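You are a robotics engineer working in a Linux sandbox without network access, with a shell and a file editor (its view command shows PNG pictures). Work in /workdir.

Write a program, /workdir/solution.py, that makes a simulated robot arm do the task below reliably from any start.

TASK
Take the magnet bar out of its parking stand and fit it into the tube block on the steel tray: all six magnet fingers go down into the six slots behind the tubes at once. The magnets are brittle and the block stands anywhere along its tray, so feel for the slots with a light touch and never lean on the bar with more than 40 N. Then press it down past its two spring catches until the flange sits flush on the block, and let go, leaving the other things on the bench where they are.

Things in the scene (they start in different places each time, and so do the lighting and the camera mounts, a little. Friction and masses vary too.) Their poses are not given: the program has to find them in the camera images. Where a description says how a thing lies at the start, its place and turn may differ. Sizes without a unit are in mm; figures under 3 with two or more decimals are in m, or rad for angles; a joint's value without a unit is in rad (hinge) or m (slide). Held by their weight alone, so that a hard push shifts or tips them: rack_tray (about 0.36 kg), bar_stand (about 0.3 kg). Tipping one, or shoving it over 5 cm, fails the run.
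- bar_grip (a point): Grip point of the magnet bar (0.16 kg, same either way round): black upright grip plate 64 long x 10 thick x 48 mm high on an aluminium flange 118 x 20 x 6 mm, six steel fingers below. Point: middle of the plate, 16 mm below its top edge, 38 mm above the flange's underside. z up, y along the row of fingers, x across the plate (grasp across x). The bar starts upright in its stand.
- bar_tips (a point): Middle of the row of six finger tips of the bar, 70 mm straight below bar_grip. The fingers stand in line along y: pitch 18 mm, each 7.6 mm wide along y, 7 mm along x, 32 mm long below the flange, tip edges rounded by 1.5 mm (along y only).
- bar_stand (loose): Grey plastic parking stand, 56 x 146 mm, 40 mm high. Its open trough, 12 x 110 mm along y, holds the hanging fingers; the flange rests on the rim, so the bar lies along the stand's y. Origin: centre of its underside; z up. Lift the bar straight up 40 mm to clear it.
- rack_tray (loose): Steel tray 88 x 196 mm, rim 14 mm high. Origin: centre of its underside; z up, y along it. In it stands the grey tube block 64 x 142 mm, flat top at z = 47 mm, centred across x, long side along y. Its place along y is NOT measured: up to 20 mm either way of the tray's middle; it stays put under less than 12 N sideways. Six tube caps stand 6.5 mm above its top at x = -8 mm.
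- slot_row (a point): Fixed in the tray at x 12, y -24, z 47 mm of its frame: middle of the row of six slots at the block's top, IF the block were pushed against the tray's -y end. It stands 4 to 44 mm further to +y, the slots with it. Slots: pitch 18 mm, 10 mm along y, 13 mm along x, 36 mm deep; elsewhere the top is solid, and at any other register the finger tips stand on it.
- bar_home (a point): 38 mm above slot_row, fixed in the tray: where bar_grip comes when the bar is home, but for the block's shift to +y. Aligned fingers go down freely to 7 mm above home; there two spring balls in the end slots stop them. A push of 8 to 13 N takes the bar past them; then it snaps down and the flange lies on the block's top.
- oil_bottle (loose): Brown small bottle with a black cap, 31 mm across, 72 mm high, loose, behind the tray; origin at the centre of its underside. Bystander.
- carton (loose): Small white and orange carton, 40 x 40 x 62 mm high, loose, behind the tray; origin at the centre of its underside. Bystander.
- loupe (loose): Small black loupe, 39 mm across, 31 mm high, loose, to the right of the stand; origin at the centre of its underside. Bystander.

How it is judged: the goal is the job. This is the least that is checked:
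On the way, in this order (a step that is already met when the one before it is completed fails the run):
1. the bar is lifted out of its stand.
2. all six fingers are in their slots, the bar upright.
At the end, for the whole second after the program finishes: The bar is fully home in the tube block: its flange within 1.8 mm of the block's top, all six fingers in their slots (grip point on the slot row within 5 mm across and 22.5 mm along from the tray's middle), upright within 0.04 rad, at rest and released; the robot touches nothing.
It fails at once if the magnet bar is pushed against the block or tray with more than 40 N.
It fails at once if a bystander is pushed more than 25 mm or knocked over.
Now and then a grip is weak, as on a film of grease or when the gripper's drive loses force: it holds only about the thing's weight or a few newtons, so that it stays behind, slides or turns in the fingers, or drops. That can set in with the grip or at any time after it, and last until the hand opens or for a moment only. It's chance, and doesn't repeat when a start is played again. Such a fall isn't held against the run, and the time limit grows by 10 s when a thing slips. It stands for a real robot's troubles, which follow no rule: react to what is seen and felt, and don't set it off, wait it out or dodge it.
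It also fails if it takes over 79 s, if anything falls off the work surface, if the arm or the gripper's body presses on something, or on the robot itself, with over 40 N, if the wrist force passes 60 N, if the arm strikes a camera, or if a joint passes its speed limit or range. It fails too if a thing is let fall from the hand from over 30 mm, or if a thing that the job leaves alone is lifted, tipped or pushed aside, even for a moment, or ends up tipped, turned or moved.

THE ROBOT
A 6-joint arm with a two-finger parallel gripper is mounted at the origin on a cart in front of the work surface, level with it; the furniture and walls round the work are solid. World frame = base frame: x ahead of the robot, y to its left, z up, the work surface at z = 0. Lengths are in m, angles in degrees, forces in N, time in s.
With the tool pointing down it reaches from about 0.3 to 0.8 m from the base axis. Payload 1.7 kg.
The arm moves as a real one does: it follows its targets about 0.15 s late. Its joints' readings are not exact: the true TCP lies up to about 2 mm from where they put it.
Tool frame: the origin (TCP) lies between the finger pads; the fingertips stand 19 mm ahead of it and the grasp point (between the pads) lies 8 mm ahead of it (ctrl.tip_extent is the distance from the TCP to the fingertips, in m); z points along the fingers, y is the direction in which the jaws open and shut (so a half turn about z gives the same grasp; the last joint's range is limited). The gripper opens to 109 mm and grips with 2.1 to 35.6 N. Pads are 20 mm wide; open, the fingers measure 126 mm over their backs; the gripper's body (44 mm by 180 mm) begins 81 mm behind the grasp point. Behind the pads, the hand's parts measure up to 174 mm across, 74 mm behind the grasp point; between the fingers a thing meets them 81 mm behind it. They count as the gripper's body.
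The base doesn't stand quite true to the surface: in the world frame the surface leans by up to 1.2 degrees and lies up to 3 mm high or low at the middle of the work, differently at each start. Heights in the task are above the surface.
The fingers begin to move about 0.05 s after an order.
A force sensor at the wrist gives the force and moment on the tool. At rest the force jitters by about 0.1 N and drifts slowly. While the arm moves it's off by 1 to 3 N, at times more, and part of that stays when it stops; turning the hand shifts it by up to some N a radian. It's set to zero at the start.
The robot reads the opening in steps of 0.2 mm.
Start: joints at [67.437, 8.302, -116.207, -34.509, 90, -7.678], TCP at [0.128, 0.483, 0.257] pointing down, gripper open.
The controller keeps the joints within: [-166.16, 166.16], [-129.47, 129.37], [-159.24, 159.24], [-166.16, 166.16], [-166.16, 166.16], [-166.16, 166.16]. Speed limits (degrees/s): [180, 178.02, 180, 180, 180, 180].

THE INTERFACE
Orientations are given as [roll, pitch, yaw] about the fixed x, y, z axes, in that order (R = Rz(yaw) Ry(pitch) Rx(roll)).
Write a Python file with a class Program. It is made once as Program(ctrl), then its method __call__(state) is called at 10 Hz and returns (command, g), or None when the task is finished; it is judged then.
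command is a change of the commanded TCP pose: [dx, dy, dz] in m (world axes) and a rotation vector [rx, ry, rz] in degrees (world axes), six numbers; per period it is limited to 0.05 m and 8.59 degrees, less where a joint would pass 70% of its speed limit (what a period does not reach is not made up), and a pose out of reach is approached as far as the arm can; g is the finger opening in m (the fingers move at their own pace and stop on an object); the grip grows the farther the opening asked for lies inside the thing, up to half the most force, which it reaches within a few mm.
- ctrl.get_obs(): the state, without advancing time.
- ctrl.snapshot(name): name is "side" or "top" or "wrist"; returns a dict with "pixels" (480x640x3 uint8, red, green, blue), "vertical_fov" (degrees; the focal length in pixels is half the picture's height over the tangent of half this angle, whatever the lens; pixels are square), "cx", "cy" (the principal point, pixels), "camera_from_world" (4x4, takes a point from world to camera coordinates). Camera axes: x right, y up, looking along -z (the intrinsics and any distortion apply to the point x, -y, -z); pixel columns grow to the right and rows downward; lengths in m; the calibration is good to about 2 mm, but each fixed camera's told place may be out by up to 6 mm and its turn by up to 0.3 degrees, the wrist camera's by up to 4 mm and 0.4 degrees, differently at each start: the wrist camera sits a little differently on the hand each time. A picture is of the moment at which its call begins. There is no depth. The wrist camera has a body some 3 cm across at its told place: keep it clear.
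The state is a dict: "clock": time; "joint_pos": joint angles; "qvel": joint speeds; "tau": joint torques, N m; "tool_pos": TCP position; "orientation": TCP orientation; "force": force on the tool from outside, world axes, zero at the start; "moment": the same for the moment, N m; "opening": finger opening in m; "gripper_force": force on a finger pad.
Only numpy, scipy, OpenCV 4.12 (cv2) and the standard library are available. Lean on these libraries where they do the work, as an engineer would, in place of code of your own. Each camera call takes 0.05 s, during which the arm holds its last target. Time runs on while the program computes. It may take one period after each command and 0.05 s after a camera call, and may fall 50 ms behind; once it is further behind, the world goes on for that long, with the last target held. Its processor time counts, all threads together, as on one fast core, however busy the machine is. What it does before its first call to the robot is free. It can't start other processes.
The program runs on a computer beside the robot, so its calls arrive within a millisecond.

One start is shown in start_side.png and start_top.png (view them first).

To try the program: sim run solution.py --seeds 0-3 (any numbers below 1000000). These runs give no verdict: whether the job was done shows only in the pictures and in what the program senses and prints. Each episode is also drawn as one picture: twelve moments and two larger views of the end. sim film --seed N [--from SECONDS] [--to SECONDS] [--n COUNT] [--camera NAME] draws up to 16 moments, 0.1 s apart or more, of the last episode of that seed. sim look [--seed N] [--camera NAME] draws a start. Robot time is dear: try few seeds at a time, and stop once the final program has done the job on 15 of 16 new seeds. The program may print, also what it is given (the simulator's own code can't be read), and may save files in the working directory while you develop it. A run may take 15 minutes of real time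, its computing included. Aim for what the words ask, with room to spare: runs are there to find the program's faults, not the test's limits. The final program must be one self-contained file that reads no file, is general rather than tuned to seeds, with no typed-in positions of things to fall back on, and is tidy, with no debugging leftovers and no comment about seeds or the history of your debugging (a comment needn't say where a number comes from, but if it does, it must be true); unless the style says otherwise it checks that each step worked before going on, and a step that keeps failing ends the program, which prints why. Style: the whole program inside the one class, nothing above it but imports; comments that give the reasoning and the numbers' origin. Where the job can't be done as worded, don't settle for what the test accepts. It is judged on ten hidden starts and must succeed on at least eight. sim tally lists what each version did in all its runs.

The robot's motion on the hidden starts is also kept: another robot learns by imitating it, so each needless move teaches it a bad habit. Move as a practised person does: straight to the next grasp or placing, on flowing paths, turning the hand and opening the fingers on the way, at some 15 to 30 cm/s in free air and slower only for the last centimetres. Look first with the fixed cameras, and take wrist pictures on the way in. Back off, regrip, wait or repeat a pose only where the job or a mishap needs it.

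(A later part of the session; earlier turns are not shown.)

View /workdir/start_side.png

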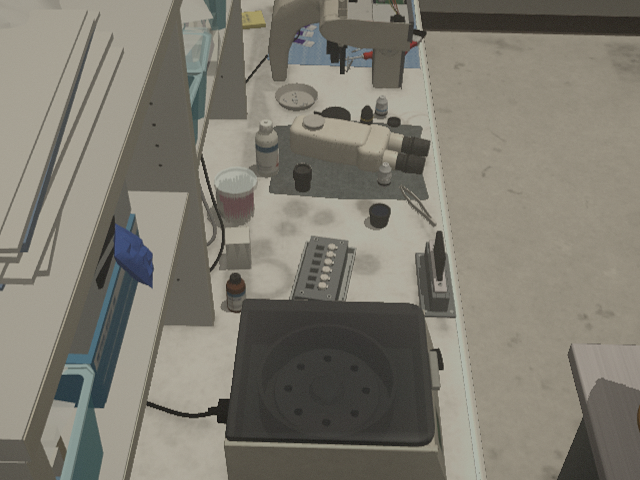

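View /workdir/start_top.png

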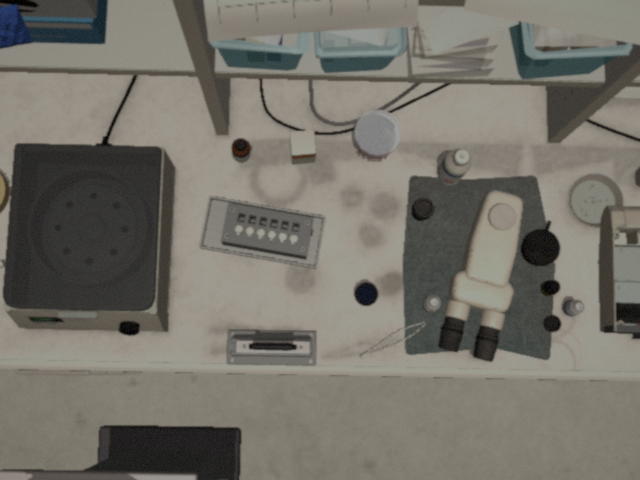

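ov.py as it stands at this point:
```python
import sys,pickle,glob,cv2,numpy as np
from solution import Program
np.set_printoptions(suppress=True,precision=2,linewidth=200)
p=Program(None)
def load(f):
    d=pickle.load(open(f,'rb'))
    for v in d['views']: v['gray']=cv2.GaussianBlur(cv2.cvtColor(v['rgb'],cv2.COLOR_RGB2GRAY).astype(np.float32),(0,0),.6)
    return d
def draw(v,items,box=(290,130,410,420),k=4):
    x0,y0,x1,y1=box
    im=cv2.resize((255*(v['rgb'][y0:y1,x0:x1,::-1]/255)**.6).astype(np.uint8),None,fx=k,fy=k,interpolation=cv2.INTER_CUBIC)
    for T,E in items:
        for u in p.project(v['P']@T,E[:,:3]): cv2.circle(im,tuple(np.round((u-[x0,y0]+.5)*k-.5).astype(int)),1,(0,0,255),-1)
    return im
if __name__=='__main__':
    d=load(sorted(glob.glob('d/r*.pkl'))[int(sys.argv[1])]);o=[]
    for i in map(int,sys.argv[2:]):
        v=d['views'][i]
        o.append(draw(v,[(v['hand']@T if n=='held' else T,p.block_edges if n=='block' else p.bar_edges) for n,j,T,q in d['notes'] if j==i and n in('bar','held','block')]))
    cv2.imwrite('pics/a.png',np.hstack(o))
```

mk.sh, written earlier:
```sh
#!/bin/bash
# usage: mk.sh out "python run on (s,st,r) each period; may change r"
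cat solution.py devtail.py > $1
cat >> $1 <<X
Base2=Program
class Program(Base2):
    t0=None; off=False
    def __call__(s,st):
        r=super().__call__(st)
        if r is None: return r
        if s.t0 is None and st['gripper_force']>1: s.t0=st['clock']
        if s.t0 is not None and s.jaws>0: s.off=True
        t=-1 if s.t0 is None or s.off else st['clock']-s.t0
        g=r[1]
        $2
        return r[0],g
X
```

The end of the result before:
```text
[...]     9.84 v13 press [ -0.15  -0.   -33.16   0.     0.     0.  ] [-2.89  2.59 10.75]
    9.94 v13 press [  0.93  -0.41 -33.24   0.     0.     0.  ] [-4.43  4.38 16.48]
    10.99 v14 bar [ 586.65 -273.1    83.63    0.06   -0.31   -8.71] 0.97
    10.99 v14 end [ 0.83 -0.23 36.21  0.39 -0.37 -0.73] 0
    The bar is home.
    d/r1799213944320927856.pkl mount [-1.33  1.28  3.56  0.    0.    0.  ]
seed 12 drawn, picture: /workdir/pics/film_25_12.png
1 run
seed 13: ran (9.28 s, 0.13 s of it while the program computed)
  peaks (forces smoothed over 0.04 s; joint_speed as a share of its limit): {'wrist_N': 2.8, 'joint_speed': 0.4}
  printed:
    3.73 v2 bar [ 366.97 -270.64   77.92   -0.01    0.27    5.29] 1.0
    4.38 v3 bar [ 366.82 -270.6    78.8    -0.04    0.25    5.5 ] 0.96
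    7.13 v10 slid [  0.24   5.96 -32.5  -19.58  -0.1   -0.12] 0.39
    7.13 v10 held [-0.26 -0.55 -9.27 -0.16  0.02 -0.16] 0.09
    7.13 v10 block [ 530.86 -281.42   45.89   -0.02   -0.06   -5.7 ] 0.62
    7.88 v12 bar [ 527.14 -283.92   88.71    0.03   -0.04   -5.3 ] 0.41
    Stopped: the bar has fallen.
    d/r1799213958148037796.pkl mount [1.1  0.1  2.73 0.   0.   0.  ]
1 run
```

```bash
cd /workdir; ./mk.sh c1.py "if 0.9<t<1.3: g=0.013"; ./mk.sh c2.py "if 1.15<t<1.6: g=0.013"; ./mk.sh c3.py "if 1.7<t<2.1: g=0.013"; sim run c1.py --seeds 14-15 >o1.txt; sim run c2.py --seeds 16-17 >o2.txt; sim run c3.py --seeds 18-19 >o3.txt; cat o1.txt o2.txt o3.txt | grep -E 'seed|peaks|Stop|bar is|slipped'; cat > dr.py <<'E'
from ov import *
o=[]
for f in sorted(glob.glob('d/r*.pkl'))[-7:]:
    V=load(f)['views']
    if V[-1]['name']=='side': o.append(np.vstack([V[-3]['rgb'][60:420,120:560],cv2.resize(V[-1]['rgb'][160:340,240:460],None,fx=2,fy=2)])[...,::-1])
while len(o)%4:o.append(o[0]*0)
cv2.imwrite('pics/a.png',np.vstack([np.hstack(o[i:i+4]) for i in range(0,len(o),4)]))
E
python3 dr.py
```

View /workdir/pics/a.png

```text
seed 14: ran (8.75 s, 0.1 s of it while the program computed)
  peaks (forces smoothed over 0.04 s; joint_speed as a share of its limit): {'wrist_N': 2.24, 'joint_speed': 0.4}
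    Stopped: the bar has fallen.
seed 15: ran (8.73 s, 0.08 s of it while the program computed)
  peaks (forces smoothed over 0.04 s; joint_speed as a share of its limit): {'wrist_N': 2.71, 'joint_speed': 0.42}
    Stopped: the bar has fallen.
seed 14 drawn, picture: /workdir/pics/film_28_14.png
seed 15 drawn, picture: /workdir/pics/film_28_15.png
seed 16: ran (9.04 s, 0.14 s of it while the program computed)
  peaks (forces smoothed over 0.04 s; joint_speed as a share of its limit): {'wrist_N': 3.01, 'joint_speed': 0.38}
    Stopped: the bar has fallen.
seed 17: ran (9.25 s, 0.1 s of it while the program computed)
  peaks (forces smoothed over 0.04 s; joint_speed as a share of its limit): {'wrist_N': 2.85, 'joint_speed': 0.43}
    Stopped: the bar has fallen.
seed 16 drawn, picture: /workdir/pics/film_30_16.png
seed 17 drawn, picture: /workdir/pics/film_30_17.png
seed 18: ran (10.51 s, 0.16 s of it while the program computed)
  peaks (forces smoothed over 0.04 s; joint_speed as a share of its limit): {'wrist_N': 11.86, 'joint_speed': 0.41}
    Stopped: the bar has fallen.
seed 19: ran (10.99 s, 0.14 s of it while the program computed)
  peaks (forces smoothed over 0.04 s; joint_speed as a share of its limit): {'wrist_N': 13.6, 'joint_speed': 0.32}
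    Stopped: the bar has fallen.
seed 18 drawn, picture: /workdir/pics/film_32_18.png
seed 19 drawn, picture: /workdir/pics/film_32_19.png
```

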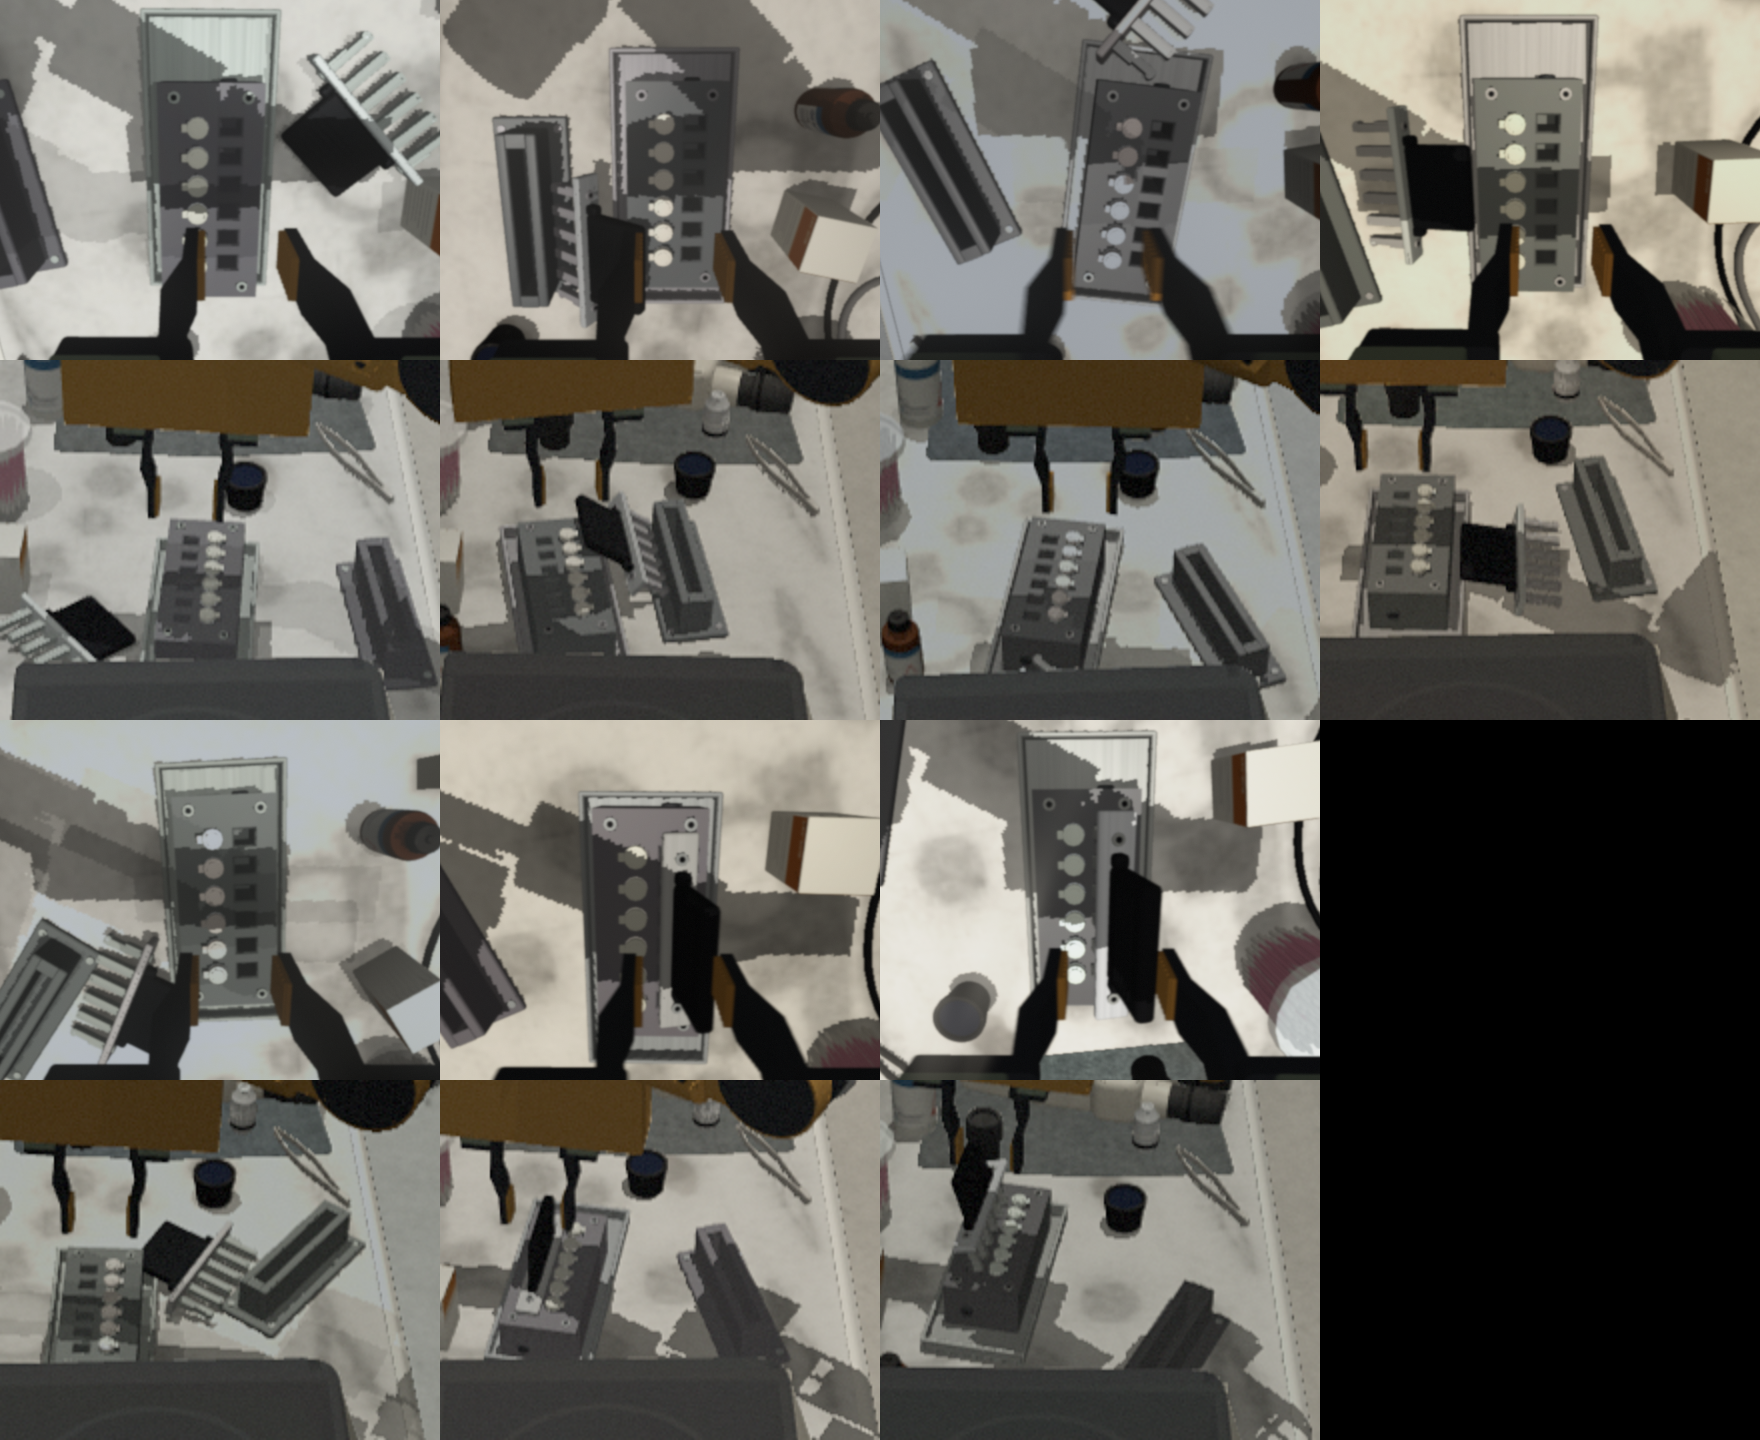

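```bash
cd /workdir; awk '$1>6.8 || /seed/' o3.txt | grep -v ' block' | cut -c1-130; sim film --seed 19 --from 6.9 --to 9.9 --n 16 --camera side
```

```text
seed 18: ran (10.51 s, 0.16 s of it while the program computed)
  peaks (forces smoothed over 0.04 s; joint_speed as a share of its limit): {'wrist_N': 11.86, 'joint_speed': 0.41}
  printed:
    6.96 v9 held [ 0.23  0.01 -8.48 -0.01  0.   -0.2 ] 0.83
    7.21 v10 held [ 0.22  0.05 -8.47 -0.01  0.   -0.16] 0.87
    7.46 v11 slid [  0.57   1.06 -21.85  12.43  -0.06  -0.16] 0.39
    7.46 v11 held [ 0.48  0.28 -8.45  0.05 -0.02 -0.24] 0.19
    7.61 v12 slid [  0.54   2.22 -18.71   4.92  -0.1   -0.05] 0.38
    7.61 v12 held [ 0.3  -0.24 -8.37  0.05 -0.02 -0.25] 0.17
    7.61 v12 feel [0.31 0.56 9.12 0.   0.   0.  ] [5. 0. 0. 0. 0.]
    7.71 v12 feel [1.59 0.03 8.31 0.   0.   0.  ] [ 3.5  -0.19  0.06  0.13  0.  ]
    7.81 v12 feel [ 1.86 -0.04  7.02  0.    0.    0.  ] [ 2.   -0.15 -0.25  0.11  0.  ]
    7.91 v12 feel [1.04 0.35 4.58 0.   0.   0.  ] [ 0.5   0.3  -0.48  0.02  0.  ]
    8.01 v12 feel [0.6  0.52 2.47 0.   0.   0.  ] [-1.   -0.19 -0.17 -0.23  0.  ]
    8.11 v12 feel [0.34 0.63 0.7  0.   0.   0.  ] [-2.5  -0.28  0.37  0.04  0.  ]
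    8.21 v12 feel [ 0.17  0.7  -0.91  0.    0.    0.  ] [-4.   -0.22  0.23 -0.23  0.  ]
    8.31 v12 feel [ 0.13  0.7  -2.41  0.    0.    0.  ] [-5.5  -0.78  0.61  3.89  0.  ]
    8.41 v12 feel [ 1.27  0.42 -2.38  0.    0.    0.  ] [-5.45 -1.18  2.34  7.45  0.6 ]
    8.51 v12 feel [ 1.54  0.37 -2.36  0.    0.    0.  ] [-4.94 -1.14  2.49  6.66  1.2 ]
    8.61 v12 feel [ 1.49  0.37 -2.38  0.    0.    0.  ] [-4.52 -1.23  1.99  8.49  1.8 ]
    9.11 v14 bar [ 589.66 -296.69   82.51    0.01    0.01   -8.29] 0.42
    Stopped: the bar has fallen.
    d/r1799214031026941093.pkl mount [-0.36 -2.22  3.66  0.    0.    0.  ]
seed 19: ran (10.99 s, 0.14 s of it while the program computed)
  peaks (forces smoothed over 0.04 s; joint_speed as a share of its limit): {'wrist_N': 13.6, 'joint_speed': 0.32}
  printed:
    6.89 v9 held [ 0.21 -0.23 -8.22 -0.07  0.01 -0.01] 0.87
    7.14 v10 held [ 0.23 -0.07 -8.36  0.06 -0.07 -0.27] 0.9
    7.39 v11 slid [ -0.01   7.79 -30.73   0.56   0.16   0.16] 0.81
    7.39 v11 held [ -0.01   7.79 -30.73   0.56   0.16   0.16] 0.81
    7.69 v12 slid [  0.3   11.74 -25.74  -0.86   0.02  -0.13] 0.37
    7.69 v12 held [  1.28   8.6  -30.6    0.56   0.16  -0.03] 0.31
    7.69 v12 feel [ 0.59  7.33 -3.55  0.    0.    0.  ] [5. 0. 0. 0. 0.]
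    7.79 v12 feel [1.04 3.84 0.28 0.   0.   0.  ] [ 3.5  -0.18 -0.58  0.64  0.  ]
    7.89 v12 feel [1.12 1.21 2.63 0.   0.   0.  ] [ 2.    0.57 -0.28  0.76  0.  ]
    7.99 v12 feel [ 0.74 -0.15  2.98  0.    0.    0.  ] [ 0.5   0.19 -0.43  0.3   0.  ]
    8.09 v12 feel [ 0.45 -0.69  2.9   0.    0.    0.  ] [-1.    0.4  -0.25  0.95  0.  ]
    8.19 v12 feel [ 0.32 -0.86  2.48  0.    0.    0.  ] [-2.5   0.28  0.05  0.47  0.  ]
    8.29 v12 feel [ 0.56 -1.05  2.28  0.    0.    0.  ] [-4.    0.25  0.01  0.88  0.  ]
    8.39 v12 feel [ 0.48 -1.    0.52  0.    0.    0.  ] [-5.5   0.46  0.16  0.41  0.  ]
    8.49 v12 feel [-0.18 -0.66 -2.48  0.    0.    0.  ] [-7.    1.01 -0.18  0.51  0.  ]
    8.59 v12 feel [-0.44 -0.54 -4.81  0.    0.    0.  ] [-8.5   0.64 -0.75  5.06  0.  ]
    8.69 v12 feel [ 0.7  -1.04 -4.96  0.    0.    0.  ] [-8.3   0.37  0.76  7.22  0.6 ]
    8.74 v13 slid [ -0.07  11.94 -25.33  -1.27   0.07   0.1 ] 0.42
    8.74 v13 held [  0.99   9.28 -29.42   0.58   0.16  -0.04] 0.31
    8.74 v13 press [ 0.41 -1.29 -5.37  0.    0.    0.  ] [0.28 0.99 8.23]
    8.84 v13 press [ 0.49 -1.33 -5.4   0.    0.    0.  ] [0.29 1.06 8.53]
    8.94 v13 press [ 0.96 -1.53 -5.47  0.    0.    0.  ] [ 0.4   1.9  10.92]
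    9.04 v13 press [ 1.7  -1.87 -5.62  0.    0.    0.  ] [ 0.05  2.06 13.5 ]
    9.14 v13 press [ 2.34 -2.18 -5.7   0.    0.    0.  ] [ 0.27  2.2  15.15]
    9.59 v14 bar [ 584.11 -355.37   94.82    0.02    0.03  -11.33] 0.35
    Stopped: the bar has fallen.
    d/r1799214033323257946.pkl mount [-3.17 -0.79  1.39  0.    0.    0.  ]
seed 18 drawn, picture: /workdir/pics/film_32_18.png
seed 19 drawn, picture: /workdir/pics/film_32_19.png
picture: /workdir/pics/part_1_19.png
```

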